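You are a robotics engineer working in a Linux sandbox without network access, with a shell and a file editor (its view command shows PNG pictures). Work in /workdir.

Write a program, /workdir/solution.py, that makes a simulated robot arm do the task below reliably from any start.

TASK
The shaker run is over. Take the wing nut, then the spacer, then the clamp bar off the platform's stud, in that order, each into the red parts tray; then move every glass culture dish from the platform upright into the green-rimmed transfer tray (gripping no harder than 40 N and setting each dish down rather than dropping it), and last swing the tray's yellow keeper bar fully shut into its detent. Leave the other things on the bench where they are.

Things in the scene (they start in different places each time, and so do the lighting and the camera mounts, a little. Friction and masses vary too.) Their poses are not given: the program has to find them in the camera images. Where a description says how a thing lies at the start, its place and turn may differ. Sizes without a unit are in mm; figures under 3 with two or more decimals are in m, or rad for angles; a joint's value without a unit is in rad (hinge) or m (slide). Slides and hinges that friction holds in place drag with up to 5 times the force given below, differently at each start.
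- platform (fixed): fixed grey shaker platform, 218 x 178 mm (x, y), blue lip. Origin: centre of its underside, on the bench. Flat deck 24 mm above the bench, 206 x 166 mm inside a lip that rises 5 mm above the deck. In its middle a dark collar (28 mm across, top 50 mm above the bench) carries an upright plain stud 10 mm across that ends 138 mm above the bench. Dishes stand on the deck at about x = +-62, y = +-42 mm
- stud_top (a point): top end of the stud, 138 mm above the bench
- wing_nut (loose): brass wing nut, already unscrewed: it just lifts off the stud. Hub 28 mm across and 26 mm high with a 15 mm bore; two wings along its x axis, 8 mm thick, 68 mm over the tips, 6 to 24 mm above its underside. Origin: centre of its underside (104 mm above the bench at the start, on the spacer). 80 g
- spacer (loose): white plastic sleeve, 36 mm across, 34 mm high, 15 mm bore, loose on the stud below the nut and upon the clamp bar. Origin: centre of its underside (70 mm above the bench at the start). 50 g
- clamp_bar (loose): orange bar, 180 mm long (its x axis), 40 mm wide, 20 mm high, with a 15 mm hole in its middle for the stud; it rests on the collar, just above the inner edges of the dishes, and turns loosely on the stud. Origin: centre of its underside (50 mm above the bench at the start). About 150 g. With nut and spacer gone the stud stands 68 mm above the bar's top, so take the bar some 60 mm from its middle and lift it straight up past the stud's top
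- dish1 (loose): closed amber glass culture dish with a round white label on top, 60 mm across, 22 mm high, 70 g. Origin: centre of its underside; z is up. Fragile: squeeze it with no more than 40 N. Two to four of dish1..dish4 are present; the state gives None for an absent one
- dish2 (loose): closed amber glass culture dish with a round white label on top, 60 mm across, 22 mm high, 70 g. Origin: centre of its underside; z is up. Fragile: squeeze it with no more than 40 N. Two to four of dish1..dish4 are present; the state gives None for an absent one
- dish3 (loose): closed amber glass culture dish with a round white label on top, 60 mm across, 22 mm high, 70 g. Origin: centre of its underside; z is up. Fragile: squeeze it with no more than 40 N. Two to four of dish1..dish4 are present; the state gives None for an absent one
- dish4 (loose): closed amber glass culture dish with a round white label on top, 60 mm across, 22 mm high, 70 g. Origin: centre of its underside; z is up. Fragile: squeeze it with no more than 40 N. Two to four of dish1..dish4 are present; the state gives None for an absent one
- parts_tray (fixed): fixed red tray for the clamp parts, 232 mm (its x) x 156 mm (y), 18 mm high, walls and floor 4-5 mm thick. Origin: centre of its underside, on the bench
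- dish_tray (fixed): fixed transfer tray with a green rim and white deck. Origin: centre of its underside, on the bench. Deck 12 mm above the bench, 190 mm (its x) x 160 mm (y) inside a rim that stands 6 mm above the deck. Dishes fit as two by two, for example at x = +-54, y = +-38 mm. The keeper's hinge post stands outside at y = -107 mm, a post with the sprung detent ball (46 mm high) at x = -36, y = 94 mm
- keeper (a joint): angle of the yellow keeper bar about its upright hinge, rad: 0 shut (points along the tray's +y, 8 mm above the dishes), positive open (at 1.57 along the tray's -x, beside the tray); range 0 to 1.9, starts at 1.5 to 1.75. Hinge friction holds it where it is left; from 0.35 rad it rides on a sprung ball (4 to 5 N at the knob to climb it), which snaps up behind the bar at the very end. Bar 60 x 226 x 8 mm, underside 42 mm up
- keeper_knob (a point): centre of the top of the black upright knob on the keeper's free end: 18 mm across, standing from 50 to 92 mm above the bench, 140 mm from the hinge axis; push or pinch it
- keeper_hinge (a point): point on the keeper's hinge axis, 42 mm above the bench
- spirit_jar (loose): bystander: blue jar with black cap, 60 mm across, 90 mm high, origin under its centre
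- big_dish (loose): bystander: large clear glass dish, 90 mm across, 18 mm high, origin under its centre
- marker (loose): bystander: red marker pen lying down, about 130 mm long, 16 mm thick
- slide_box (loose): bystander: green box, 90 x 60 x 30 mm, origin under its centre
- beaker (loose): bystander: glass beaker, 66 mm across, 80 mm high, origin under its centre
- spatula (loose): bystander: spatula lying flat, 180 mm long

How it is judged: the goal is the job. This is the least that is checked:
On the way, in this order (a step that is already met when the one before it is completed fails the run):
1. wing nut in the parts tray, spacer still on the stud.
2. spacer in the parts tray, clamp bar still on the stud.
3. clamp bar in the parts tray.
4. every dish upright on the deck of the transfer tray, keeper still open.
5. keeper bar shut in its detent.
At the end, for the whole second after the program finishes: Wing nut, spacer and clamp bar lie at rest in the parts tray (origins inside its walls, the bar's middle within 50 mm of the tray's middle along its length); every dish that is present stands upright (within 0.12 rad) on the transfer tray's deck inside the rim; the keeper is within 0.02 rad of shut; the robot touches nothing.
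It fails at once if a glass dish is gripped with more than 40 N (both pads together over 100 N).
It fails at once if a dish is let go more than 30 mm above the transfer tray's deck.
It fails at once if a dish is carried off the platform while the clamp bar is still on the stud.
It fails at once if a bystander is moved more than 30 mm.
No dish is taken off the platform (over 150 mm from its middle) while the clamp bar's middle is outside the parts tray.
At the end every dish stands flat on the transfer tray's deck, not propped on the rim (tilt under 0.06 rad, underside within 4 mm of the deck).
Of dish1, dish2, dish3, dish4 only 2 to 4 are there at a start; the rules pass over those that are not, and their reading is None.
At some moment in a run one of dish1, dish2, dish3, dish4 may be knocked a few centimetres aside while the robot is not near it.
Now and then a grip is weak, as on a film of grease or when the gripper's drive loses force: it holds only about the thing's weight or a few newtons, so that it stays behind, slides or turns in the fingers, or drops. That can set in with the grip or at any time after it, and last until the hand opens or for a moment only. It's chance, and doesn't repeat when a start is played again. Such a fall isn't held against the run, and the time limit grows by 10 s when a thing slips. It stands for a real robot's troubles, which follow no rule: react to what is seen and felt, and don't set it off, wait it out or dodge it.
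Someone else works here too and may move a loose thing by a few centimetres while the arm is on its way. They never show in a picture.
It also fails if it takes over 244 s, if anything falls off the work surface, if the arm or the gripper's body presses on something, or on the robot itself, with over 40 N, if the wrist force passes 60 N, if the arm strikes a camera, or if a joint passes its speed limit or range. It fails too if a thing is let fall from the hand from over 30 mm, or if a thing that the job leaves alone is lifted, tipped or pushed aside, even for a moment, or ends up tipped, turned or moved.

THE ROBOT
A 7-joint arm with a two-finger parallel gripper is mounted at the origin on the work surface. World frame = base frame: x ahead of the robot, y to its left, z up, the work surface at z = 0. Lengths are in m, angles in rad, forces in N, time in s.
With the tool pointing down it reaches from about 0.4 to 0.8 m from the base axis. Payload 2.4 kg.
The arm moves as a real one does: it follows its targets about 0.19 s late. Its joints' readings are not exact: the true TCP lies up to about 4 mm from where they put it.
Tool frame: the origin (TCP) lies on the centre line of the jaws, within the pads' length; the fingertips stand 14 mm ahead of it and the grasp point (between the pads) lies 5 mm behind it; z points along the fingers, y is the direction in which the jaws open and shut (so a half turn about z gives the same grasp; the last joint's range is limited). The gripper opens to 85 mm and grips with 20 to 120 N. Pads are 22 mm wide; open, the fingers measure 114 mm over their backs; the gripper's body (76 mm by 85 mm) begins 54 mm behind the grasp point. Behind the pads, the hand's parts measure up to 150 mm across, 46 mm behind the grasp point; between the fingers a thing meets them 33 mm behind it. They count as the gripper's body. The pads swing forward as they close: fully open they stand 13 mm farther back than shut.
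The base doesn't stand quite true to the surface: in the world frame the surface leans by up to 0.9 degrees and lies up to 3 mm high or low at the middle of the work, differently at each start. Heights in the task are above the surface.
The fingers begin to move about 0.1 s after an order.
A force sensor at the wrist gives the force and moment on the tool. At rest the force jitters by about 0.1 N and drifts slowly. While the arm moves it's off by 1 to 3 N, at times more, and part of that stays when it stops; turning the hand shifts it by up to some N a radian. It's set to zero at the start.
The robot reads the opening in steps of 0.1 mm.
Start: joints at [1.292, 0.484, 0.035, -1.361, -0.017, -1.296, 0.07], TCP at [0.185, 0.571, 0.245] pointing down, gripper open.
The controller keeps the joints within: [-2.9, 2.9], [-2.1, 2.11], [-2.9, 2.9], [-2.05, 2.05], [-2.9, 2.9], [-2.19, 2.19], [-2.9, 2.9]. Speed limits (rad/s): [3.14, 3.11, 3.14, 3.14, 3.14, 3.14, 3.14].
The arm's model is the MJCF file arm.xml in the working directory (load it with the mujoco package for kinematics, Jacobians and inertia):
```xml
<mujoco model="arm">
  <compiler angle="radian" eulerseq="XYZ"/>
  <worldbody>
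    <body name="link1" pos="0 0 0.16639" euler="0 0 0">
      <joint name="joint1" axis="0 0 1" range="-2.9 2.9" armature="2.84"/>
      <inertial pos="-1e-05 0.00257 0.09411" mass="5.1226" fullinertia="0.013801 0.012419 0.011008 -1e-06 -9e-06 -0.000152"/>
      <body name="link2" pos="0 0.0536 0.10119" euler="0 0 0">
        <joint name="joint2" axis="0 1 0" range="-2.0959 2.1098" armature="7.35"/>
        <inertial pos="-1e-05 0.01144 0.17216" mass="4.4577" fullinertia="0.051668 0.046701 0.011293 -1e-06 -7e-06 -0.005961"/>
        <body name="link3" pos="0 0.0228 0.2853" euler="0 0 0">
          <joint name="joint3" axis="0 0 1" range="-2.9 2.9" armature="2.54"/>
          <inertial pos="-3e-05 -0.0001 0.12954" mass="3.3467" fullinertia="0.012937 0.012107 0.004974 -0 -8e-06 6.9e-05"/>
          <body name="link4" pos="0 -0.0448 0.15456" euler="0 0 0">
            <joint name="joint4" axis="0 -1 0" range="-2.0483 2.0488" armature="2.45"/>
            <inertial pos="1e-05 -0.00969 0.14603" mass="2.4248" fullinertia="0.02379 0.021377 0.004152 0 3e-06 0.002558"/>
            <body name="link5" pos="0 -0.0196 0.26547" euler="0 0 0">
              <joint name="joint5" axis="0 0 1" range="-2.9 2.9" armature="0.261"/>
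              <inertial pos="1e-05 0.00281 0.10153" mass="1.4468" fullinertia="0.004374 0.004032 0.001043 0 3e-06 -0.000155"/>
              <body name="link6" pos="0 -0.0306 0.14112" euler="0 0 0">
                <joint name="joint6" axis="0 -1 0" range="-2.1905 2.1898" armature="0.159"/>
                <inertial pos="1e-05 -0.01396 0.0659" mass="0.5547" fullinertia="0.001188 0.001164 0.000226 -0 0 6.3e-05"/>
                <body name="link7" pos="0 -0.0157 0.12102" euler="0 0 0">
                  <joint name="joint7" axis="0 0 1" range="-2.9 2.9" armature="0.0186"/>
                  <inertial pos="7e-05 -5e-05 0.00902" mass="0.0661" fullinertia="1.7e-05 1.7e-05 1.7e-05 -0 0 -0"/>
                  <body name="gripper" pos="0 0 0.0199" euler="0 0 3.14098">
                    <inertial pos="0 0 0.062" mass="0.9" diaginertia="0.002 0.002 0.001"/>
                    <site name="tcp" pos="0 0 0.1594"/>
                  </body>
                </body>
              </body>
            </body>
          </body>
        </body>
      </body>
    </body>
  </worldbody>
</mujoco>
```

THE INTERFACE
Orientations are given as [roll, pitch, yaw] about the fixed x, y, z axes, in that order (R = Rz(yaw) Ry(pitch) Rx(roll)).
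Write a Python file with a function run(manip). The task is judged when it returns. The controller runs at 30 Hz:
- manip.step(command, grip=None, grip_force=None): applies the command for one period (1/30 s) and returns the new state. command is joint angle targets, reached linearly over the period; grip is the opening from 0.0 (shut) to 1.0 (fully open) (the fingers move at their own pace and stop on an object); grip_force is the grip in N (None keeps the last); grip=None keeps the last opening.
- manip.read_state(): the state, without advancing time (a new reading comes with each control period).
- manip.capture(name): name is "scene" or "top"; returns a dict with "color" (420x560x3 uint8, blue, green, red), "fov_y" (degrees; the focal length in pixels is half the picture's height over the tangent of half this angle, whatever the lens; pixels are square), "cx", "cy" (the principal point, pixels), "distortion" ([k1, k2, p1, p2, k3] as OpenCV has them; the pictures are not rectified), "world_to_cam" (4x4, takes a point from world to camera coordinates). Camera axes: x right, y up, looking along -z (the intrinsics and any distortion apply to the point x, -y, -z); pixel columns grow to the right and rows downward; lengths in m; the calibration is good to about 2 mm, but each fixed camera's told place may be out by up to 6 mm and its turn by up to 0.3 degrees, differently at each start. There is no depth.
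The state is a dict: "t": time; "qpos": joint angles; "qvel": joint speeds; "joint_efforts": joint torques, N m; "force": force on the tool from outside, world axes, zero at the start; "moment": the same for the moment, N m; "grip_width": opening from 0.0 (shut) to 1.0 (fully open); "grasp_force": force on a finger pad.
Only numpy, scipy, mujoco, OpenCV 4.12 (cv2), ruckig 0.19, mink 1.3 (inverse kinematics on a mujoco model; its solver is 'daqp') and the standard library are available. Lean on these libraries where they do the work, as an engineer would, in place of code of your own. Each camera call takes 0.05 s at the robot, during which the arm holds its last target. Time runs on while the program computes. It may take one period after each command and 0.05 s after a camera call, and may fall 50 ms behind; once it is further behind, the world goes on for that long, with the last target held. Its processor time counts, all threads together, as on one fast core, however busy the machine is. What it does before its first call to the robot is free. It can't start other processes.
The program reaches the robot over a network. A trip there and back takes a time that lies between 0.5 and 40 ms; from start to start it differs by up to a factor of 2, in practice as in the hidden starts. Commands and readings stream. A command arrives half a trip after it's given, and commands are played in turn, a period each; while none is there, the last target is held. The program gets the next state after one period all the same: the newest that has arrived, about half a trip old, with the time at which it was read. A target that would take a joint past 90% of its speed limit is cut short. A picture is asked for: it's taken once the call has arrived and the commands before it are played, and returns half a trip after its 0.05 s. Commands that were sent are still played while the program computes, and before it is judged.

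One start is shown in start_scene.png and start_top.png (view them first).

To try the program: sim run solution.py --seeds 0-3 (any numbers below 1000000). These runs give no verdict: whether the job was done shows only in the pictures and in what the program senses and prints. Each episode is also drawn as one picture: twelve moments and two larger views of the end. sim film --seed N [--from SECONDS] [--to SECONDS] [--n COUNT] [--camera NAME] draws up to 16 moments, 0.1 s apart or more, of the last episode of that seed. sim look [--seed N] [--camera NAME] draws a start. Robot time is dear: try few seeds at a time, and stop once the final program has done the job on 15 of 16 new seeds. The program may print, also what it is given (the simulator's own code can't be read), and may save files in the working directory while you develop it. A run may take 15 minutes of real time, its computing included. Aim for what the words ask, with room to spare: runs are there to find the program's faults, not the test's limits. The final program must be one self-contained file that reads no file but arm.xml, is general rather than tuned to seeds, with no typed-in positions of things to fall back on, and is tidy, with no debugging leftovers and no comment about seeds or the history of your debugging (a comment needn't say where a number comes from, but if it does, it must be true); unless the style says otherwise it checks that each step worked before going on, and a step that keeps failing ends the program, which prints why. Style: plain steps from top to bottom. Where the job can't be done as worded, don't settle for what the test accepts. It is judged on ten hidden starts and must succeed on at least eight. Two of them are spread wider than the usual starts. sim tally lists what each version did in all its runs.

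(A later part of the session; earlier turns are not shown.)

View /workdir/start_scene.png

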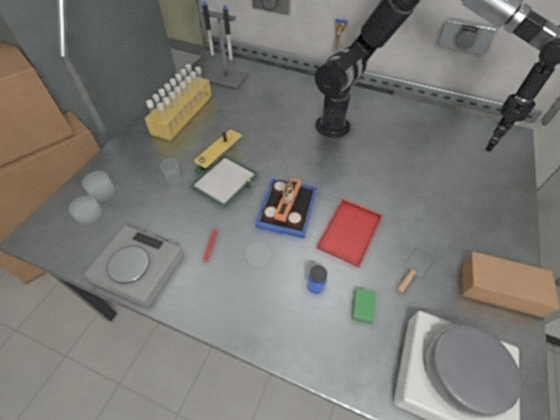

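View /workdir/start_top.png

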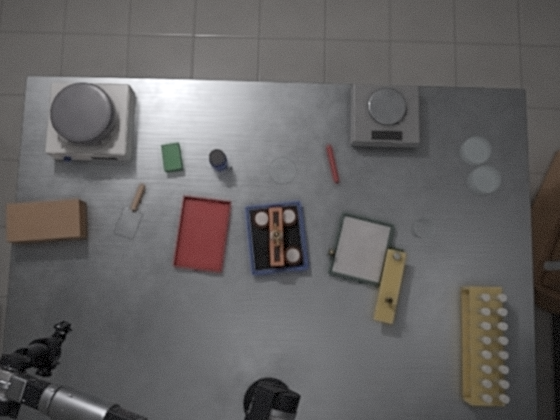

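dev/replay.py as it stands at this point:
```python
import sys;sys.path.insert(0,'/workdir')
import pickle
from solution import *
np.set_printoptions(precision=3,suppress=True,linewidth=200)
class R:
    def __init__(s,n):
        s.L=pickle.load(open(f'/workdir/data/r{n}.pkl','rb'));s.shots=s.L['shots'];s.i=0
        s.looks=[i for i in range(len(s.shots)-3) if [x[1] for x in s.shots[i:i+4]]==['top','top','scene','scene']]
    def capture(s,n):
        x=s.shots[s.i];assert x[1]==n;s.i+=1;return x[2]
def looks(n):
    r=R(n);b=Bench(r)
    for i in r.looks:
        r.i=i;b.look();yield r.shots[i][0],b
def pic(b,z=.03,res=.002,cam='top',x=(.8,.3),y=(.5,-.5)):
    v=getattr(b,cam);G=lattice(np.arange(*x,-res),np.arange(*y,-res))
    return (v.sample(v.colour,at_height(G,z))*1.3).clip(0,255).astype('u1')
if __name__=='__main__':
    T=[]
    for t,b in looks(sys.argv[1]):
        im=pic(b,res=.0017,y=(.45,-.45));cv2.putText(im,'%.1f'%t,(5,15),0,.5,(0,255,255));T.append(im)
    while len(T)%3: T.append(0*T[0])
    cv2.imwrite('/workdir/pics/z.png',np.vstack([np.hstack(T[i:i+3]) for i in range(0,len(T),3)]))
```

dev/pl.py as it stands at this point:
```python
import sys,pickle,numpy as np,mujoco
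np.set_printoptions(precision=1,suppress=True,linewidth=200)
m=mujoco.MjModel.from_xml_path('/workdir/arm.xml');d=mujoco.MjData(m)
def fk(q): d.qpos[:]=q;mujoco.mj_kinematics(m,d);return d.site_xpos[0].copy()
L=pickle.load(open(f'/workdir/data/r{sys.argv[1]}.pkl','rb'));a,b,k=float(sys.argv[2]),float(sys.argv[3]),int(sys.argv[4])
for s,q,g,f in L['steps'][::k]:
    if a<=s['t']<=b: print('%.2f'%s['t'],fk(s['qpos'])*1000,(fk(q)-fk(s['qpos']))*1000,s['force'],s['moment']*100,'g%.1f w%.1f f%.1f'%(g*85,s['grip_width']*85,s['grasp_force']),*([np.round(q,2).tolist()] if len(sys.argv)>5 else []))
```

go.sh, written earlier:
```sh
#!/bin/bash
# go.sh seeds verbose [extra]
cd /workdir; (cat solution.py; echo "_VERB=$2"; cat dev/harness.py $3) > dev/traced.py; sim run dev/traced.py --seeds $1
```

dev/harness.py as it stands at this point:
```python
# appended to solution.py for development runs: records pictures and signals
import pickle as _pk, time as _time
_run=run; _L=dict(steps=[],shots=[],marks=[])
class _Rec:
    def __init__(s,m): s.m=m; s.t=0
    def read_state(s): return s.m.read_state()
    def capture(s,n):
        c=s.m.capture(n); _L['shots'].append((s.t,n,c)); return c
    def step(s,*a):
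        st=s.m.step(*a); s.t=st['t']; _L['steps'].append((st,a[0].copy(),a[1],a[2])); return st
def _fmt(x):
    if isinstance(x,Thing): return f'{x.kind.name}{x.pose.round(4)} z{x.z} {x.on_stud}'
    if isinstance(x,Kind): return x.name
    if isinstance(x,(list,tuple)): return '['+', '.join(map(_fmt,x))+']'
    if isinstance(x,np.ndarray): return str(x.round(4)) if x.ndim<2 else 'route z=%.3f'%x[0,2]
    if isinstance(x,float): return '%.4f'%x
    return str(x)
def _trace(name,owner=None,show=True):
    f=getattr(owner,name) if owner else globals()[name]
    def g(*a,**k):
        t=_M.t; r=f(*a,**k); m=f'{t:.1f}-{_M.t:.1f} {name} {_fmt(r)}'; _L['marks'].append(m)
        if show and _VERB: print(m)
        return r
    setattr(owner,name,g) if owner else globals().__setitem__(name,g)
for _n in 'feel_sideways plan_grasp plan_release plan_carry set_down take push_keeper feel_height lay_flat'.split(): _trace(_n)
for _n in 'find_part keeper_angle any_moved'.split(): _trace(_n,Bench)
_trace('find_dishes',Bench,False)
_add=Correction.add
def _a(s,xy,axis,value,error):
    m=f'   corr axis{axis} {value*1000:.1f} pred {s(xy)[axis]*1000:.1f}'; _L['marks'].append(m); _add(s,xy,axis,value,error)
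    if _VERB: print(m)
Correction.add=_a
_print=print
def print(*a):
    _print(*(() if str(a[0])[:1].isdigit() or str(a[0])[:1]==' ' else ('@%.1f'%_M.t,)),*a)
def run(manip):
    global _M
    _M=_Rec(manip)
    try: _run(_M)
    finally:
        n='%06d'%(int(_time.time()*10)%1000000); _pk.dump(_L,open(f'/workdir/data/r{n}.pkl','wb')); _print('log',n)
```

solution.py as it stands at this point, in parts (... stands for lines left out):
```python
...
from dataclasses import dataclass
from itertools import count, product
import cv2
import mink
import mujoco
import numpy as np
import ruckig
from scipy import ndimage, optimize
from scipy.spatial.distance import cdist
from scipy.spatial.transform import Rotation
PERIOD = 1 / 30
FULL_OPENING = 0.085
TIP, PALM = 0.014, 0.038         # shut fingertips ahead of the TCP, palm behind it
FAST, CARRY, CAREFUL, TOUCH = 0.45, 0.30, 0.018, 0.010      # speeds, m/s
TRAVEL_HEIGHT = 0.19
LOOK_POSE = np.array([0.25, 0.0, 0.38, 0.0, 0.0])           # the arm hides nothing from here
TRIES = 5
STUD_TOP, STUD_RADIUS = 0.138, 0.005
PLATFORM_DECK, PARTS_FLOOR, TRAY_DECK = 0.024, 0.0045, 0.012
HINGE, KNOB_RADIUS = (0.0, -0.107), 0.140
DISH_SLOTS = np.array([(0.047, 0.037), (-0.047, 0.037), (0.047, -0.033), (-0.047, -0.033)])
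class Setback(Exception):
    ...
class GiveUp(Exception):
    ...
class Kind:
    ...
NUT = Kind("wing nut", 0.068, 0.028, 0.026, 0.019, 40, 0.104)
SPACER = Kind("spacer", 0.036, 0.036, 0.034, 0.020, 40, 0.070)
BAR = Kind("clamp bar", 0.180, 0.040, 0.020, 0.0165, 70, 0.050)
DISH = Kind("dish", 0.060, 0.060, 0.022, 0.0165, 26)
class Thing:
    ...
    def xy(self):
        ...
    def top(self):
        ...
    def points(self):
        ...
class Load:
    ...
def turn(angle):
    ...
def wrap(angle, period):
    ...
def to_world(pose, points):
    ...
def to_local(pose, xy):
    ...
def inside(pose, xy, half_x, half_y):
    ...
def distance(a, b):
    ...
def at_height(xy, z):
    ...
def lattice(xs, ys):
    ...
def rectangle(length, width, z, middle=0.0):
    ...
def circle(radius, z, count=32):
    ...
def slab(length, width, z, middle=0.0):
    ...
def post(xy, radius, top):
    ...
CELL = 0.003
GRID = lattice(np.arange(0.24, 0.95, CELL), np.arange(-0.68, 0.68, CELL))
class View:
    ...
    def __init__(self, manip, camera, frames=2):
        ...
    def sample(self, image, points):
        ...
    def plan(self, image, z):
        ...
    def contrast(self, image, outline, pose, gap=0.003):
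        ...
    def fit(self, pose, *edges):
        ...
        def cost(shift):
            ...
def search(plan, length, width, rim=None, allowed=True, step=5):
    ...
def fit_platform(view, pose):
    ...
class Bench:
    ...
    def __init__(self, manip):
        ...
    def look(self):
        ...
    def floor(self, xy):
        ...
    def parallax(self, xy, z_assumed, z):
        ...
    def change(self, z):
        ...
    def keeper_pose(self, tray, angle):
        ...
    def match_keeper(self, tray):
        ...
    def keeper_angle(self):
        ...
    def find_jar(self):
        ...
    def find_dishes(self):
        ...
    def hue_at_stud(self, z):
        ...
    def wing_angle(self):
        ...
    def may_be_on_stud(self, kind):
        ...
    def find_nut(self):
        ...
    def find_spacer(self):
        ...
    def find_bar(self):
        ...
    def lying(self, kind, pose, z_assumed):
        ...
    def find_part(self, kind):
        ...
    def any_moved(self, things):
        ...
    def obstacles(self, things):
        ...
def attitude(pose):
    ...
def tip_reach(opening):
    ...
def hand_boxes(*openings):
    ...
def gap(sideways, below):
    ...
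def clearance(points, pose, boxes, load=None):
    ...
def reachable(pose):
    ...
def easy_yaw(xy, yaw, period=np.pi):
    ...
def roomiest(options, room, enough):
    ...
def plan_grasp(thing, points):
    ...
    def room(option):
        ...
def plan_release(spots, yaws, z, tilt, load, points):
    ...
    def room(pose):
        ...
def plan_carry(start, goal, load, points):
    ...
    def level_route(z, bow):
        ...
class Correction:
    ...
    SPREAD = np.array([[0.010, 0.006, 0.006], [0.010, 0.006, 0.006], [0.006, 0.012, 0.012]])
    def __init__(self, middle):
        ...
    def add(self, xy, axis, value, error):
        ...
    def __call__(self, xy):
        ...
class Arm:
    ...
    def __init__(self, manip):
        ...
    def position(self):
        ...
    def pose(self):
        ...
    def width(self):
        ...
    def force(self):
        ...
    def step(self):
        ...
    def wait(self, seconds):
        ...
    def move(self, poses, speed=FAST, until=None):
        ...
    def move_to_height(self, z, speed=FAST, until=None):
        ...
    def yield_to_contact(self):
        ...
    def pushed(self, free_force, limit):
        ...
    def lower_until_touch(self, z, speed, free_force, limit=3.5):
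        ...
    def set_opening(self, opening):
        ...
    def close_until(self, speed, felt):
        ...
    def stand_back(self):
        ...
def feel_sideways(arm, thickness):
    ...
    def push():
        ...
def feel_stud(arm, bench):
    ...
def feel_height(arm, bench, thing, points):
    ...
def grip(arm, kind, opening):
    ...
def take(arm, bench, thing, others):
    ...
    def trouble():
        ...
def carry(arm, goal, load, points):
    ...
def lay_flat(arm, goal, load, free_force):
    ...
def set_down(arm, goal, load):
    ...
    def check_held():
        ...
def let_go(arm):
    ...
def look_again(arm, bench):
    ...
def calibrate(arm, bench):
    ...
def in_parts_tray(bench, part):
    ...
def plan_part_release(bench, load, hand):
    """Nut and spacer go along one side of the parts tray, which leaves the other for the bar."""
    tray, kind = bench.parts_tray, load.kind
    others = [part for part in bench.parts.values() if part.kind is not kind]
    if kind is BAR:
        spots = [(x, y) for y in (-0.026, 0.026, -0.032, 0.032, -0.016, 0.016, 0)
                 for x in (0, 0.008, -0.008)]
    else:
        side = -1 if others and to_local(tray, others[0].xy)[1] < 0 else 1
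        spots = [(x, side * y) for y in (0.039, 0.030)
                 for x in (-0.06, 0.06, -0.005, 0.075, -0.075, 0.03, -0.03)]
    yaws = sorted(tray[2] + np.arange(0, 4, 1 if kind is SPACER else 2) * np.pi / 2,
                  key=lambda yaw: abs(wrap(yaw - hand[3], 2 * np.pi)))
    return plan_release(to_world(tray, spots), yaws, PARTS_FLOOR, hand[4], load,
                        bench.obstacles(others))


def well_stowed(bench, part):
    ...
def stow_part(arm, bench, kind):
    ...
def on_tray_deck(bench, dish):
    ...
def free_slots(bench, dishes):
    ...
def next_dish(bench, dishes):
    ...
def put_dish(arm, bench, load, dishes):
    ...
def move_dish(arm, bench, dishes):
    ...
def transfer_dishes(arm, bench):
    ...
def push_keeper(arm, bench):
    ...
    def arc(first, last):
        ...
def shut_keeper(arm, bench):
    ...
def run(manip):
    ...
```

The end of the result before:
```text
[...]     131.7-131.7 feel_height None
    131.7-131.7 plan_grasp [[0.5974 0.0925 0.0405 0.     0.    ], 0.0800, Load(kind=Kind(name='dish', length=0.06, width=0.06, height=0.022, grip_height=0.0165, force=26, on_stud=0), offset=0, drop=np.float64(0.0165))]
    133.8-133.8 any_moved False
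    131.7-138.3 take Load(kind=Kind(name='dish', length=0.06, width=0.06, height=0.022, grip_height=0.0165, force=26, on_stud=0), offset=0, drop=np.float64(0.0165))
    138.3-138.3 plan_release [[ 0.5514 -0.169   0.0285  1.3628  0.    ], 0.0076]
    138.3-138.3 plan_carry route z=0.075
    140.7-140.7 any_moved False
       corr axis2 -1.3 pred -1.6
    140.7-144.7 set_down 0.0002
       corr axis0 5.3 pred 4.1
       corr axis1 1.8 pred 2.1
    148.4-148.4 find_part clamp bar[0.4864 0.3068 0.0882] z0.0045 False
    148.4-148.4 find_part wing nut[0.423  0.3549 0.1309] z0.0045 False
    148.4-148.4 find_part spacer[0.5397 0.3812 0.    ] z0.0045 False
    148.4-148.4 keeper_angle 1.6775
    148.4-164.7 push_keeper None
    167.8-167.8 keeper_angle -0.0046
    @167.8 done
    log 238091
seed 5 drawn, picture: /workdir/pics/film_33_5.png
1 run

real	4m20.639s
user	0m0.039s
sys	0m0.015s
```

```bash
cd /workdir; python dev/replay.py 238091; python dev/pl.py 238091 99 100 1; sim film --seed 5 --from 99.1 --to 100.3 --n 12 --camera scene
```

View /workdir/pics/z.png

```text
99.00 [447.9 213.5 170.7] [-11.   60.6  -0.3] [-1.   1.1  0.3] [-4.6  3.7 -0.1] g0.0 w38.0 f74.6
99.03 [446.4 222.8 170.9] [-10.6  58.1  -0.4] [-2.2  0.1 -2.9] [-3.2  4.4 -0.1] g0.0 w38.0 f74.6
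99.07 [444.9 232.1 171. ] [-9.9 54.5 -0.4] [-0.  -1.6 -3.6] [-3.   4.   0.4] g0.0 w38.0 f74.6
99.10 [443.3 241.3 171.1] [-9.1 49.7 -0.5] [ 1.6 -1.3 -1.1] [-1.9  3.5  0.7] g0.0 w38.0 f74.6
99.13 [441.9 250.2 171.2] [-8.2 43.9 -0.5] [ 2.1  0.2 -0.1] [0.1 3.9 0.2] g0.0 w38.0 f74.6
99.17 [440.4 258.7 171.3] [-7.  37.4 -0.6] [ 2.2 -0.5  1. ] [ 1.9  4.6 -0. ] g0.0 w38.0 f74.6
99.20 [439.1 266.5 171.4] [-5.9 30.6 -0.6] [ 1.4 -0.4  0.2] [1.6 4.1 0.7] g40.2 w38.0 f74.6
99.23 [437.9 273.5 171.4] [-4.7 24.1 -0.7] [ 1.   0.3 -0.1] [5.6 5.4 0.1] g40.2 w38.0 f74.6
99.27 [436.8 279.5 171.4] [-3.6 18.1 -0.7] [ 0.9  1.7 -2.9] [4.9 4.  0.2] g40.2 w38.0 f74.6
99.30 [435.8 284.5 171.4] [-2.7 13.1 -0.7] [ 0.3  0.2 -1.7] [5.2 5.9 0.4] g40.2 w38.0 f74.6
99.33 [435.  288.5 171.4] [-1.9  9.2 -0.7] [-0.6  0.1 -0.7] [ 4.5  3.5 -0.7] g40.2 w39.7 f6.4
99.37 [434.5 291.4 171.4] [-1.4  6.2 -0.7] [0.6 0.5 0. ] [ 1.7 -3.5 -0.6] g40.2 w40.2 f0.0
99.40 [434.2 293.5 171.5] [-1.   4.2 -0.8] [0.5 0.1 0.4] [ 1.5 -3.6 -1. ] g0.0 w40.2 f0.0
99.43 [433.8 294.9 171.5] [-0.7  2.7 -0.8] [ 0.7 -0.6  0.3] [-0.8 -4.3 -0.9] g0.0 w40.2 f0.0
99.47 [433.5 296.  171.4] [-0.3  1.7 -0.7] [ 0.8 -0.4 -0.6] [-0.7 -3.8 -1.2] g0.0 w40.2 f0.0
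99.50 [433.2 296.6 171.2] [-0.1  1.1 -0.5] [ 0.9 -0.2 -0.1] [-1.3 -3.6 -0.9] g0.0 w40.2 f0.0
99.53 [433.1 297.  171. ] [ 0.1  0.7 -0.3] [ 0.7 -0.5 -0.4] [-2.3 -3.6 -0.4] g0.0 w37.8 f0.0
99.57 [433.  297.2 170.8] [ 0.1  0.5 -0.1] [ 1.1 -0.  -0.3] [-2.6 -4.7 -0.8] g0.0 w33.1 f0.0
99.60 [433.1 297.3 170.7] [0.1 0.3 0. ] [ 1.2  0.1 -0.4] [-2.3 -5.3 -1.1] g0.0 w28.2 f0.0
99.63 [433.1 297.4 170.6] [0.  0.3 0.1] [ 0.8 -0.4 -0.3] [-2.5 -5.  -0.8] g0.0 w23.2 f0.0
99.67 [433.2 297.4 170.5] [-0.   0.3  0.2] [ 0.6 -0.3 -0.7] [-2.2 -4.5 -1.4] g0.0 w18.2 f0.0
99.70 [433.2 297.4 170.5] [-0.1  0.2  0.2] [ 0.8 -0.4 -0.2] [-1.9 -4.9 -1.2] g0.0 w13.2 f0.0
99.73 [433.3 297.5 170.5] [-0.1  0.2  0.2] [ 0.8  0.2 -0.3] [-1.3 -4.7 -1.1] g0.0 w8.3 f0.0
99.77 [433.3 297.5 170.6] [-0.2  0.2  0.1] [ 0.6 -0.2 -0.3] [-2.2 -4.5 -0.9] g0.0 w3.3 f0.0
99.80 [433.4 297.5 170.6] [-0.2  0.1  0.1] [ 0.4 -0.1 -0.5] [-2.  -4.5 -0.7] g0.0 w0.4 f0.0
99.83 [433.4 297.6 170.7] [-0.3  0.1 -0. ] [ 0.7 -0.2 -0.2] [-1.9 -4.7 -0.9] g0.0 w0.0 f0.0
99.87 [433.4 297.6 170.8] [-0.3  0.  -0.1] [ 0.6 -0.2 -0.3] [-1.8 -5.1 -0.6] g0.0 w0.0 f0.0
99.90 [433.5 297.6 170.9] [-0.3  0.  -0.1] [ 0.8 -0.1 -0.4] [-2.3 -4.6 -1.8] g0.0 w0.0 f0.0
99.93 [433.5 297.7 170.9] [-0.3 -0.  -0.1] [ 0.5 -0.3 -0.1] [-3.4 -4.5 -0.7] g0.0 w0.0 f0.0
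99.97 [433.5 297.7 170.9] [-0.3 -0.1  0.2] [ 0.5 -0.2  0. ] [-2.3 -4.7 -0.8] g0.0 w0.0 f0.0
100.00 [433.5 297.8 171. ] [-0.3 -0.1  1.1] [ 0.5 -0.4 -0. ] [-2.3 -4.7 -0.3] g0.0 w0.0 f0.0
picture: /workdir/pics/part_1_5.png
```

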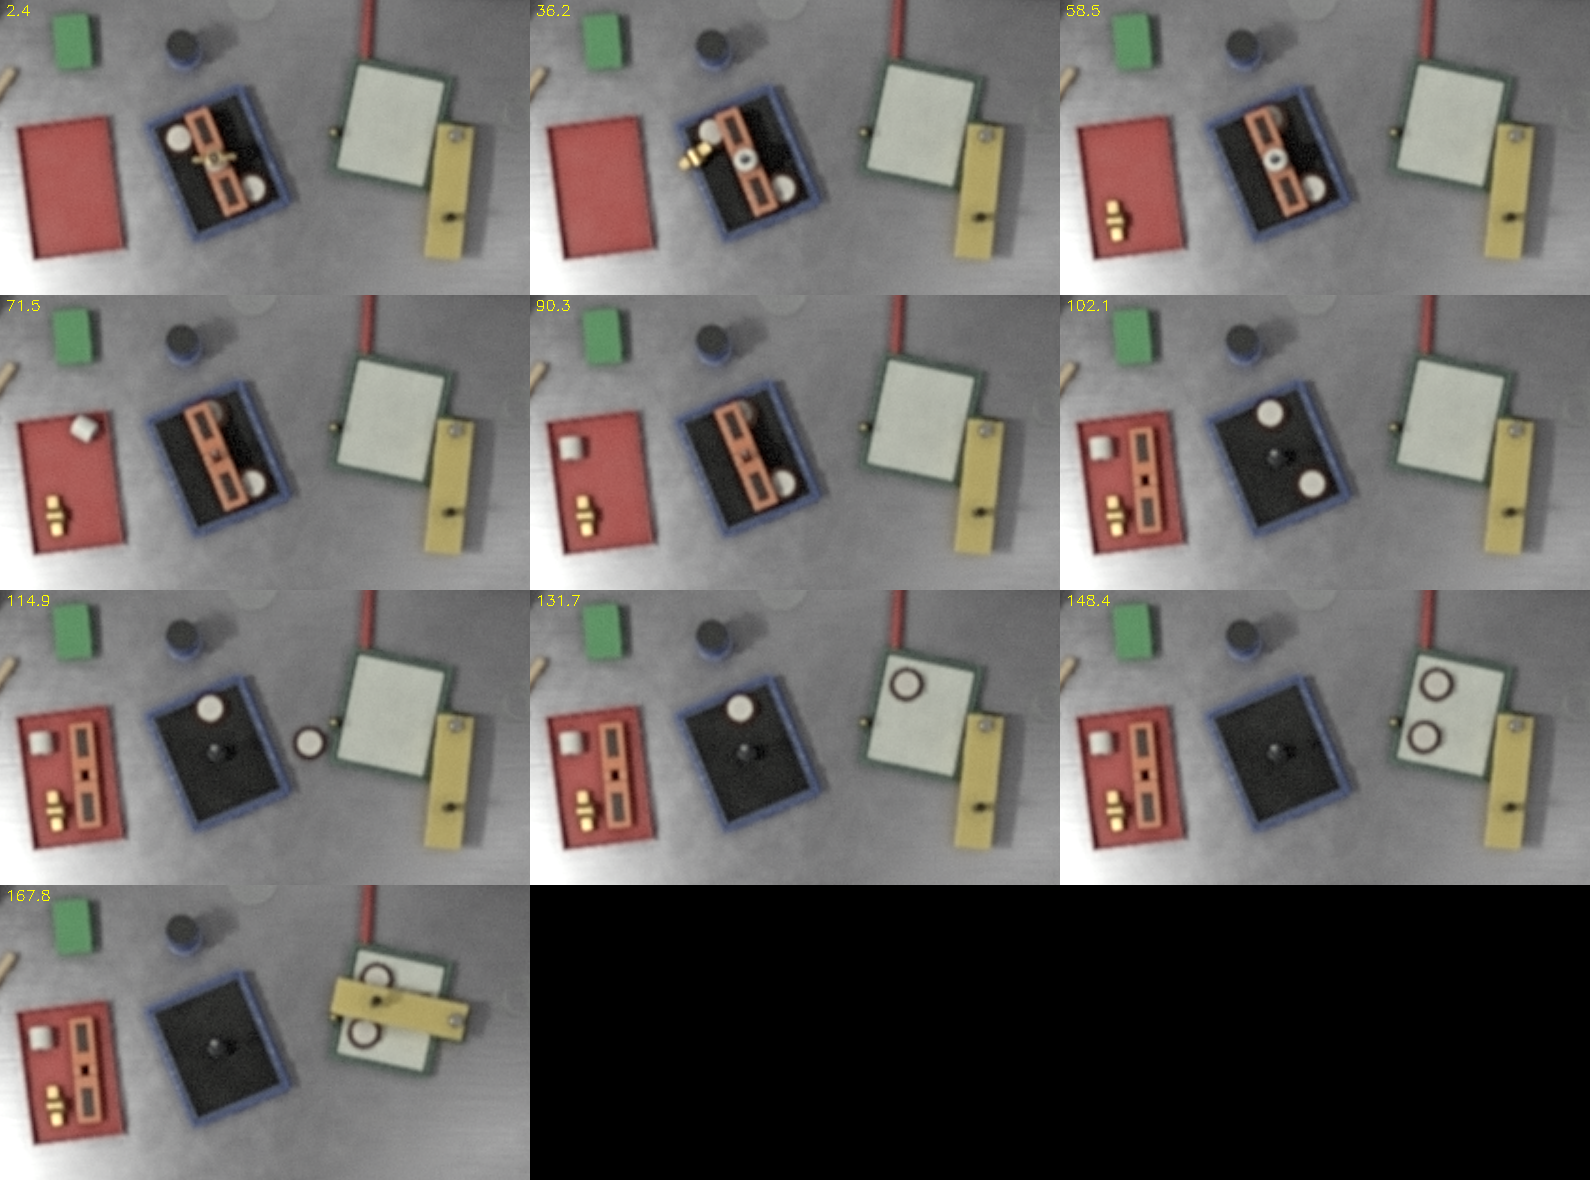

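```bash
cd /workdir; python - <<'E'
s=open('solution.py').read()
a='''for y in (0.039, 0.030)
                 for x in (-0.06, 0.06, -0.005, 0.075, -0.075, 0.03, -0.03)]'''
assert a in s
s=s.replace(a,'''for y in (0.045, 0.033)
                 for x in (-0.02, 0.062, -0.062, 0, 0.075, -0.075, 0.03)]''')
open('solution.py','w').write(s)
E
sed -i "s/    if isinstance(x,Kind)/    if isinstance(x,Load): return f'load {x.offset} {x.drop:.4f}'\n&/" dev/harness.py
mk(){ (echo "_FAULTS=$2"; cat dev/inject.py) > dev/f$1.py; }
mk b "[('spacer',1,.35,.004,.4),('clamp bar',1,1.0,-.00015,.3),('dish',1,1.25,.004,.4)]"
time dev/go.sh 2,4 1 dev/fb.py | grep -v -e corr -e feel_side -e 'any_moved False' -e ' take ' -e plan_carry
```

```text
seed 2: ran (96.57 s, 2.81 s of it while the program computed)
  peaks (forces smoothed over 0.04 s; joint_speed as a share of its limit): {'wrist_N': 15.91, 'joint_speed': 0.46}; upsets: ['dish4 knocked at 48.1 s']
  printed:
    2.4-2.4 keeper_angle 1.6600
    23.8-23.8 find_part wing nut[0.4907 0.2912 1.1868] z0.104 True
    23.8-23.8 plan_grasp [[0.4907 0.2912 0.123  1.1868 0.    ], 0.0480, load 0 0.0190]
    29.5-29.5 plan_release [[ 0.5063 -0.0433  0.0235 -0.138   0.    ], 0.0080]
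    31.9-37.0 set_down -0.0008
    40.2-40.2 find_part wing nut[ 0.501 -0.044  0.   ] z0.0045 False
    40.2-40.2 plan_release [[ 0.4615 -0.0967  0.021  -0.138   0.    ], 0.0085]
    40.2-40.2 find_part spacer[ 0.4907  0.2912 -0.0978] z0.07 True
    40.2-40.2 plan_grasp [[0.4907 0.2912 0.104  0.     0.    ], 0.0560, load 0 0.0340]
    47.3-47.3 plan_release [[ 0.5891 -0.0427  0.0385 -0.138   0.    ], 0.0125]
    @47.3 inject spacer 0.35 0.004 0.4
    @50.6 the spacer slipped out of the hand
    53.1-53.1 find_part spacer[0.5733 0.3296 0.    ] z0.024 False
    53.1-53.1 plan_grasp [[0.5733 0.3296 0.066  1.1781 0.    ], 0.0560, load 0 0.0200]
    53.1-61.1 feel_height None
    63.4-63.4 find_part spacer[0.5733 0.3296 0.    ] z0.024 False
    63.4-63.4 plan_grasp [[0.5733 0.3296 0.066  1.1781 0.    ], 0.0560, load 0 0.0200]
    63.4-71.4 feel_height None
    73.7-73.7 find_part spacer[0.5733 0.3267 0.    ] z0.024 False
    73.7-73.7 plan_grasp [[ 0.5733  0.3267  0.09   -0.      0.    ], 0.0560, load 0 0.0200]
    73.7-82.5 feel_height None
    84.5-84.5 find_part spacer[0.5733 0.3296 0.    ] z0.024 False
    84.5-84.5 plan_grasp [[0.5733 0.3296 0.066  1.1781 0.    ], 0.0560, load 0 0.0200]
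    84.5-92.6 feel_height None
    94.8-94.8 find_part spacer[0.5733 0.3267 0.    ] z0.024 False
    @94.8 stopped: could not get the spacer into the parts tray
    log 239822
seed 4: stopped at 99.80 s: the arm or the gripper's body pressed on something with over 40 N (gripper body/arm wrist3 on clamp_bar_c0) (99.8 s, 1.98 s of it while the program computed)
  peaks (forces smoothed over 0.04 s; joint_speed as a share of its limit): {'wrist_N': 30.67, 'joint_speed': 0.49}
  printed:
    2.4-2.4 keeper_angle 1.6858
    22.9-22.9 find_part wing nut[0.4709 0.2763 2.6529] z0.104 True
    22.9-22.9 plan_grasp [[ 0.4709  0.2763  0.123  -0.4887  0.    ], 0.0480, load 0 0.0190]
    28.6-28.6 plan_release [[ 0.5435  0.0644  0.0235 -0.0989  0.    ], 0.0080]
    30.1-34.9 set_down -0.0002
    38.1-38.1 find_part wing nut[0.54  0.064 0.   ] z0.0045 False
    38.1-38.1 plan_release [[ 0.5009  0.0094  0.021  -0.0989  0.    ], 0.0090]
    38.1-38.1 find_part spacer[ 0.4709  0.2763 -0.4206] z0.07 True
    38.1-38.1 plan_grasp [[ 0.4709  0.2763  0.104  -0.      0.    ], 0.0560, load 0 0.0340]
    45.3-45.3 plan_release [[ 0.6263  0.0683  0.0385 -0.0989  0.    ], 0.0125]
    @45.3 inject spacer 0.35 0.004 0.4
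    @48.2 the spacer slipped out of the hand
    50.8-50.8 find_part spacer[0.5341 0.1331 0.    ] z0.0 False
    50.8-50.8 feel_height None
    50.8-50.8 plan_grasp [[0.5341 0.1331 0.02   1.309  0.    ], 0.0560, load 0 0.0200]
    58.8-58.8 plan_release [[0.6263 0.0683 0.0245 1.4719 0.    ], 0.0125]
    60.2-64.1 set_down -0.0004
    67.9-67.9 find_part spacer[0.6265 0.0668 0.    ] z0.0045 False
    67.9-67.9 plan_release [[ 0.5009  0.0094  0.021  -0.0989  0.    ], 0.0090]
    67.9-67.9 find_part clamp bar[ 0.4714  0.2737 -0.2319] z0.05 True
    67.9-67.9 plan_grasp [[ 0.4159  0.2868  0.0665 -0.2319  0.    ], 0.0600, load 0.057 0.0165]
    75.5-75.5 plan_release [[ 0.5009  0.0094  0.021  -0.0989  0.    ], 0.0090]
    @75.5 inject clamp bar 1.0 -0.00015 0.3
    @78.2 the clamp bar touched early
    78.2-83.7 lay_flat None
    @83.7 the clamp bar touched early
    83.7-87.7 lay_flat None
    77.1-87.7 set_down 0.1421
    90.2-90.2 find_part clamp bar[ 0.5714  0.0463 -0.6771] z0.0045 False
    90.2-90.2 plan_grasp [[ 0.5558  0.0589  0.047  -0.6771  0.    ], 0.0600, load 0.02 0.0165]
    90.2-98.0 feel_height None
    98.0-98.0 plan_grasp [[ 0.6177  0.0086  0.0248 -0.6771  0.35  ], 0.0520, load -0.06 0.0165]
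    log 239864
seed 2 drawn, picture: /workdir/pics/film_35_2.png
seed 4 drawn, picture: /workdir/pics/film_35_4.png
2 run

real	2m16.043s
user	0m0.022s
sys	0m0.028s
```

```bash
cd /workdir; python dev/pl.py 239864 76.3 88 5; python dev/pl.py 239864 94 100 8; cat > dev/zz.py <<'E'
from replay import *
T=[]
for a in sys.argv[1:]:
    n,tt,x,y=a.split(',');x=float(x);y=float(y)
    for t,b in looks(n):
        if abs(t-float(tt))<.2:
            T.append(np.hstack([pic(b,.04,.0007,c,(x+.16,x-.16),(y+.2,y-.2)) for c in('top','scene')]));break
cv2.imwrite('/workdir/pics/z.png',np.vstack([t[:456,:1140] for t in T]))
E
python dev/zz.py 239822,53.1,.52,.3 239864,90.2,.56,.04; sim film --seed 4 --from 76.4 --to 89 --n 12 --camera scene
```

View /workdir/pics/z.png

View /workdir/pics/part_2_4.png

```text
76.38 [458.3 155.6 171. ] [ 16.9 -59.2  -0.7] [ 2.   2.  -1.2] [ 5.   9.6 -1.2] g0.0 w38.2 f70.5
76.54 [472.  107.9 170.9] [ 17.6 -58.6  -0.8] [-0.7  2.4 -1.1] [ 7.2 11.5 -1.1] g39.9 w38.2 f70.5
76.71 [486.8  59.6 171.3] [ 13.4 -44.3  -1.3] [-0.1 -0.9 -2.7] [-9.7 -1.8 -5. ] g39.9 w39.8 f3.2
76.88 [497.5  23.4 170.9] [  4.8 -14.9  -0.9] [-1.3 -1.4 -2.4] [-40.3   3.9  -3. ] g0.0 w39.8 f5.2
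77.04 [501.    9.9 170.6] [ 1.3 -1.5 -0.7] [ 0.2  1.4 -1.5] [-0.5 -0.4 -0.7] g0.0 w38.7 f70.4
77.21 [501.9   9.2 170.2] [ 0.4 -0.8 -0.2] [-0.1  1.3 -2. ] [ 3.2 -1.7 -0.3] g0.0 w38.7 f70.4
77.38 [502.    9.2 169.9] [ 0.3 -0.7  0.1] [-0.   1.1 -2. ] [ 3.8 -2.1 -0.9] g0.0 w38.7 f70.4
77.54 [502.1   8.9 169.8] [ 0.2 -0.4 -0.2] [-0.2  1.  -1.7] [ 2.6 -2.7 -1.2] g0.0 w38.7 f70.4
77.71 [502.6   8.6 169.7] [-0.3 -0.2 -4.2] [-0.1  1.3 -1.8] [ 3.5 -1.3 -0.9] g0.0 w38.7 f70.4
77.88 [503.5   8.2 167.6] [-1.2  0.3 -6.3] [ 0.   1.4 -0.6] [ 1.5 -3.2 -1.2] g0.0 w38.7 f70.5
78.04 [504.5   8.1 167.2] [-0.9  0.1  0. ] [-1.9  2.  26.3] [21.6 95.9 -7.4] g0.0 w38.7 f74.1
78.21 [504.    8.  167.3] [-0.3  0.2 -0.1] [-0.8  1.6  6.7] [13.1 29.  -2.9] g0.0 w38.7 f71.5
78.38 [503.9   8.  167.3] [-0.2  0.2  5.4] [-0.3  0.9  3.6] [-9.1 12.8 -0.6] g0.0 w38.7 f71.1
78.54 [502.7   8.  170.1] [ 1.   0.1 14.3] [-0.7  1.2 -2.5] [ 2.9 -1.1 -0.8] g0.0 w38.7 f70.6
78.71 [504.    7.9 181.2] [0.1 0.2 4. ] [ 0.  0. -2.] [ 2.4 -4.4 -1.5] g0.0 w38.7 f70.6
78.88 [504.4   8.  184.9] [11.4 -1.1  0.3] [-0.   0.8 -2.7] [ 3.   2.6 -1.3] g0.0 w38.7 f70.6
79.04 [513.7   7.7 186.1] [18.6 -2.4 -1. ] [-0.6  2.3 -1.8] [ 3.3 -0.2 -1.4] g0.0 w38.7 f70.5
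79.21 [529.2   6.  185.3] [19.7 -2.3 -0.2] [ 0.3  1.9 -1.9] [ 2.9 -2.5 -1.1] g0.0 w38.7 f70.5
79.38 [545.5   4.1 184.9] [20.1 -2.   0.1] [ 0.5  0.8 -1. ] [ 3.3 -1.5 -0.8] g0.0 w38.7 f70.5
79.54 [562.    2.4 185. ] [20.2 -1.9  0. ] [ 0.4  0.2 -1.5] [ 2.7 -2.  -1. ] g0.0 w38.7 f70.5
79.71 [578.5   0.8 185. ] [20.2 -1.9  0. ] [-0.2  0.2 -2.2] [ 2.  -2.9 -0.6] g0.0 w38.7 f70.5
79.88 [595.1  -0.9 184.9] [20.2 -1.9  0.1] [ 0.4  0.4 -1.6] [ 2.9 -2.7 -0.9] g0.0 w38.7 f70.5
80.04 [611.6  -2.5 184.8] [20.2 -1.9  0.1] [ 0.6  0.4 -2.4] [ 3.  -2.2 -1. ] g0.0 w38.7 f70.5
80.21 [628.2  -4.  184.9] [20. -2. -0.] [-0.6  1.3 -1.6] [ 3.3 -2.  -0.9] g0.0 w38.7 f70.5
80.38 [644.4  -5.8 184.8] [ 9.8 -0.8  0.1] [-0.2  0.5 -1.6] [ 2.7 -5.8 -1. ] g0.0 w38.7 f70.5
80.54 [652.5  -6.7 184.2] [ 1.7  0.1 -0.9] [-0.2  1.2 -1.9] [ 2.3 -4.5 -2.3] g0.0 w38.7 f70.5
80.71 [653.5  -6.8 183.7] [ 0.8  0.1 -3.4] [-0.1  0.7 -1.5] [ 3.3 -1.1 -1.3] g0.0 w38.7 f70.5
80.88 [654.7  -6.7 182. ] [-0.5  0.1 -4.6] [-0.1  1.3 -1.5] [ 3.2 -4.  -1.1] g0.0 w38.7 f70.5
81.04 [654.6  -6.7 178.5] [-0.4  0.1 -4.2] [ 0.   1.2 -1.6] [ 3.  -1.8 -0.9] g0.0 w38.7 f70.5
81.21 [654.4  -6.7 175.1] [-0.2  0.1 -3.8] [ 0.5  0.8 -1.6] [ 4.  -3.2 -1.7] g0.0 w38.7 f70.5
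81.38 [654.3  -6.8 172.1] [-0.1  0.2 -3.7] [-0.3  1.2 -1.3] [ 2.7 -2.2 -0.9] g0.0 w38.7 f70.5
81.54 [654.3  -6.6 169. ] [-1.6  0.2 -2.2] [ 0.8  1.4 -1.6] [ 3.3 -3.2 -1. ] g0.0 w38.7 f70.5
81.71 [652.9  -6.5 166.2] [-3.2  0.3  0.5] [ 0.5  1.2 -1.6] [ 2.8 -4.1 -1. ] g0.0 w38.7 f70.5
81.88 [650.5  -6.3 166.1] [-3.8  0.5  0.5] [ 0.7  0.9 -0.8] [ -1.8 -14.2  -0.3] g0.0 w38.7 f70.7
82.04 [647.2  -5.9 166.2] [-3.4  0.4  0.3] [ 0.2  0.8 -1.4] [ 1.1 -8.4 -0.8] g0.0 w38.7 f70.7
82.21 [644.2  -5.7 166.2] [-3.4  0.4  0.1] [ 0.2  1.  -1.8] [ 2.5 -3.7 -1.4] g0.0 w38.7 f70.7
82.38 [641.3  -5.5 166.2] [-3.5  0.6 -0.3] [ 0.5  1.2 -1.4] [ 1.7 -6.9 -0.6] g0.0 w38.7 f70.7
82.54 [638.6  -5.4 166.2] [-3.8  0.7 -0.7] [ 0.7  1.1 -0.9] [ -1.5 -17.5   0.1] g0.0 w38.7 f70.6
82.71 [636.   -5.3 166.2] [-4.1  0.9 -1.1] [1.2 1.1 2.1] [ -5.3 -35.1   0.2] g0.0 w38.7 f70.7
82.88 [633.3  -5.1 166.3] [-4.4  0.9 -1.5] [1.9 0.8 5.8] [-12.5 -51.9   1.2] g0.0 w38.7 f71.1
83.04 [630.8  -4.7 166.3] [-4.8  0.8 -2.1] [2.7 1.5 8. ] [-17.8 -73.8   1.4] g0.0 w38.7 f71.4
83.21 [628.6  -4.4 166.4] [-5.5  0.9 -2.8] [3.7 0.7 8.6] [-15.4 -91.4   0.7] g0.0 w38.7 f71.6
83.38 [626.3  -4.2 166.4] [-6.1  1.  -3.5] [ 4.7  0.8 11.6] [ -11.7 -112.6   -0.2] g0.0 w38.7 f71.8
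83.54 [624.1  -3.9 166.4] [ 1.7 -0.3 -0. ] [ 3.8 -0.3  9.2] [-31.  -77.9   0.9] g0.0 w38.7 f71.6
83.71 [624.1  -3.2 166.3] [ 1.7 -1.   0.1] [0.1 0.7 2.4] [-23.3   4.5  -0.5] g0.0 w38.7 f70.8
83.88 [624.9  -3.4 166.3] [ 0.9 -0.8  5.6] [-0.8  1.3  1.8] [ 8.5 29.  -1.9] g0.0 w38.7 f70.9
84.04 [624.7  -3.8 168.9] [ 1.1 -0.4 14.8] [-0.7  1.6 -2. ] [ 3.2 -2.8 -0.2] g0.0 w38.7 f70.5
84.21 [625.9  -4.  179.9] [ 0.3 -0.2  4.5] [-0.4  0.  -1.4] [ 2.3 -4.5 -1.1] g0.0 w38.7 f70.5
84.38 [626.5  -4.1 184.2] [11.4 -1.1  0.2] [-0.   0.8 -1.7] [ 2.6  1.2 -0.8] g0.0 w38.7 f70.5
84.54 [635.9  -4.8 185.8] [16.3 -1.6 -1.5] [-0.6  2.3 -2. ] [ 2.9 -0.3 -1. ] g0.0 w38.7 f70.5
84.71 [649.2  -6.  184.2] [ 4.5 -0.5  0.1] [ 0.4  0.4 -1.5] [ 1.2 -7.8 -1.7] g0.0 w38.7 f70.4
84.88 [653.1  -6.5 183.3] [ 0.7 -0.1 -1.8] [ 0.4  1.5 -2.1] [ 3.7 -4.3 -0.9] g0.0 w38.7 f70.5
85.04 [653.2  -7.4 182.4] [ 0.6  0.9 -3.8] [-0.   1.3 -1.3] [ 2.5 -0.9 -1.2] g0.0 w38.7 f70.5
85.21 [654.4  -6.9 180.3] [-0.7  0.3 -4.7] [ 0.2  1.3 -1.3] [ 2.9 -3.8 -1.2] g0.0 w38.7 f70.5
85.38 [653.9  -6.6 176.6] [-0.2  0.  -4. ] [-0.2  1.2 -1.9] [ 2.9 -1.9 -1. ] g0.0 w38.7 f70.5
85.54 [653.8  -6.5 173.4] [-0.1 -0.  -3.8] [ 0.3  1.2 -1.6] [ 2.6 -2.5 -0.8] g0.0 w38.7 f70.5
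85.71 [653.8  -6.5 170.3] [-0.  -0.  -3.7] [-0.1  0.8 -1.9] [ 3.3 -2.9 -0.2] g0.0 w38.7 f70.5
85.88 [653.5  -6.5 167.4] [-2.5  0.2 -1.2] [ 0.5  1.3 -2.2] [ 3.3 -4.2 -0.8] g0.0 w38.7 f70.5
86.04 [652.1  -6.4 166.1] [-4.1  0.4  0. ] [1.2 1.5 2.3] [  5.3 -25.8   0.1] g0.0 w38.7 f71.1
86.21 [649.   -6.3 166.1] [-4.   0.6 -0.1] [1.2 0.6 2. ] [ -6.8 -39.3   0.2] g0.0 w38.7 f71.0
86.38 [645.9  -5.9 166.1] [-3.9  0.5 -0.3] [1.5 1.1 3.2] [ -8.7 -42.8   1.3] g0.0 w38.7 f70.9
86.54 [642.9  -5.7 166.2] [-3.9  0.6 -0.6] [1.3 1.1 4.8] [ -4.4 -44.4   0.6] g0.0 w38.7 f71.0
86.71 [640.1  -5.5 166.2] [-4.   0.7 -1. ] [1.9 1.  6.2] [ -5.9 -55.2   1. ] g0.0 w38.7 f71.2
86.88 [637.5  -5.4 166.2] [-4.3  0.9 -1.3] [1.5 1.  7.8] [ -5.4 -52.5   1.3] g0.0 w38.7 f71.3
87.04 [634.8  -5.2 166.3] [-4.7  1.  -1.8] [2.6 1.1 9.4] [ -2.6 -79.    0.8] g0.0 w38.7 f71.5
87.21 [632.2  -5.1 166.3] [-5.   1.1 -2.3] [ 2.8  1.2 10.2] [ -1.1 -66.4   0.3] g0.0 w38.7 f71.8
87.38 [630.   -4.9 166.4] [-5.7  1.3 -3. ] [5.1 0.7 9.7] [ -14.6 -111.9    0.5] g0.0 w38.7 f71.7
87.54 [627.6  -4.7 166.4] [ 1.6 -0.2 -0. ] [3.2 0.8 9.9] [-16.8 -67.1   1.8] g0.0 w38.7 f71.6
87.71 [627.5  -4.3 166.3] [ 1.7 -0.6  0. ] [0.5 0.6 2.5] [-16.9 -13.9  -0.5] g0.0 w38.7 f71.0
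87.88 [628.2  -4.3 166. ] [ 1.  -0.6  0.3] [0.4 0.8 0.1] [ 2.8 -1.5 -0.8] g52.7 w43.4 f0.0
94.22 [557.1  58.   93.7] [ 0.  -0.  -3.6] [1.2 1.3 0. ] [ 4.2 -2.  -1.5] g0.0 w0.0 f0.0
94.49 [557.1  58.   88.9] [ 0.  -0.  -3.7] [ 1.3  1.3 -0.1] [ 3.5 -2.3 -1.6] g0.0 w0.0 f0.0
94.76 [557.1  58.   84.1] [ 0.  -0.1 -3.7] [0.6 1.2 0. ] [ 3.9 -2.  -1.7] g0.0 w0.0 f0.0
95.03 [557.1  58.   79.3] [-0.  -0.1 -3.7] [0.7 1.4 0.4] [ 4.2 -2.1 -0.9] g0.0 w0.0 f0.0
95.29 [557.1  58.1  74.5] [ 0.  -0.1 -3.7] [0.6 0.4 0.6] [ 4.2 -2.  -1.7] g0.0 w0.0 f0.0
95.56 [557.1  58.1  69.7] [ 0.  -0.1 -3.7] [0.5 1.4 0.5] [ 4.1 -2.5 -1.6] g0.0 w0.0 f0.0
95.83 [557.1  58.1  64.9] [ 0.  -0.1 -3.7] [ 0.9  1.  -0.3] [ 3.4 -2.  -1.4] g0.0 w0.0 f0.0
96.09 [557.1  58.1  60.1] [ 0.  -0.2 -3.7] [ 1.   1.  -0.2] [ 3.2 -2.3 -1.6] g0.0 w0.0 f0.0
96.36 [557.1  58.1  55.3] [ 0.  -0.2 -3.7] [0.8 0.9 0.2] [ 4.2 -2.  -1.9] g0.0 w0.0 f0.0
96.62 [557.1  58.2  50.5] [ 0.  -0.2 -3.7] [0.4 1.7 0.3] [ 3.6 -2.4 -1.1] g0.0 w0.0 f0.0
96.89 [558.1  57.7  47.7] [-0.7  0.4  0.2] [-0.   2.5 21.1] [30.1 16.  -1.4] g0.0 w-0.0 f10.6
97.16 [558.   57.6  47.8] [-0.6  0.5  0.4] [ 0.2  3.2 14.2] [42.8  9.2 -2.3] g0.0 w-0.0 f7.2
97.42 [555.3  57.5  51.2] [ 2.   0.5 37.6] [-0.5  1.8 -1. ] [ 3.7 -1.6 -1.8] g0.0 w0.0 f0.0
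97.69 [556.5  57.4 109. ] [ 0.8  0.6 62.2] [-0.6  0.2  0.8] [ 3.4 -3.3 -1.1] g0.0 w0.0 f0.0
97.96 [558.2  57.2 178.8] [-0.9  0.9 14.7] [1.  1.5 1.8] [ 3.5 -3.3 -2.1] g0.0 w0.0 f0.0
98.22 [557.3  57.3 192.3] [ 8.9 -6.5  1.2] [ 0.8  2.4 -0.6] [ 5.4  0.3 -2.2] g52.0 w19.4 f0.0
98.49 [573.3  45.3 194.6] [ 26.1 -21.7  -1.2] [-0.2  3.1 -1.7] [ 2.  -4.3 -1.6] g52.0 w52.0 f0.0
98.76 [606.4  18.1 192.9] [ 12.2 -10.    0.3] [2.  0.5 0.1] [ -9.6 -19.2  -2.5] g52.0 w52.0 f0.0
99.03 [618.5   8.  191.4] [ 0.6 -0.3  1.9] [0.3 1.4 0.3] [ -9.5 -19.1  -3.8] g52.0 w52.0 f0.0
99.38 [618.9   7.8 193.2] [  0.2  -0.2 -15.8] [0.9 1.  0.6] [-10.9 -16.9  -2.6] g52.0 w52.0 f0.1
99.64 [619.6   7.9 164.3] [ -0.6  -0.2 -39.3] [0.5 1.  0.5] [-10.5 -18.   -2.3] g52.0 w52.0 f0.0
picture: /workdir/pics/part_2_4.png
```

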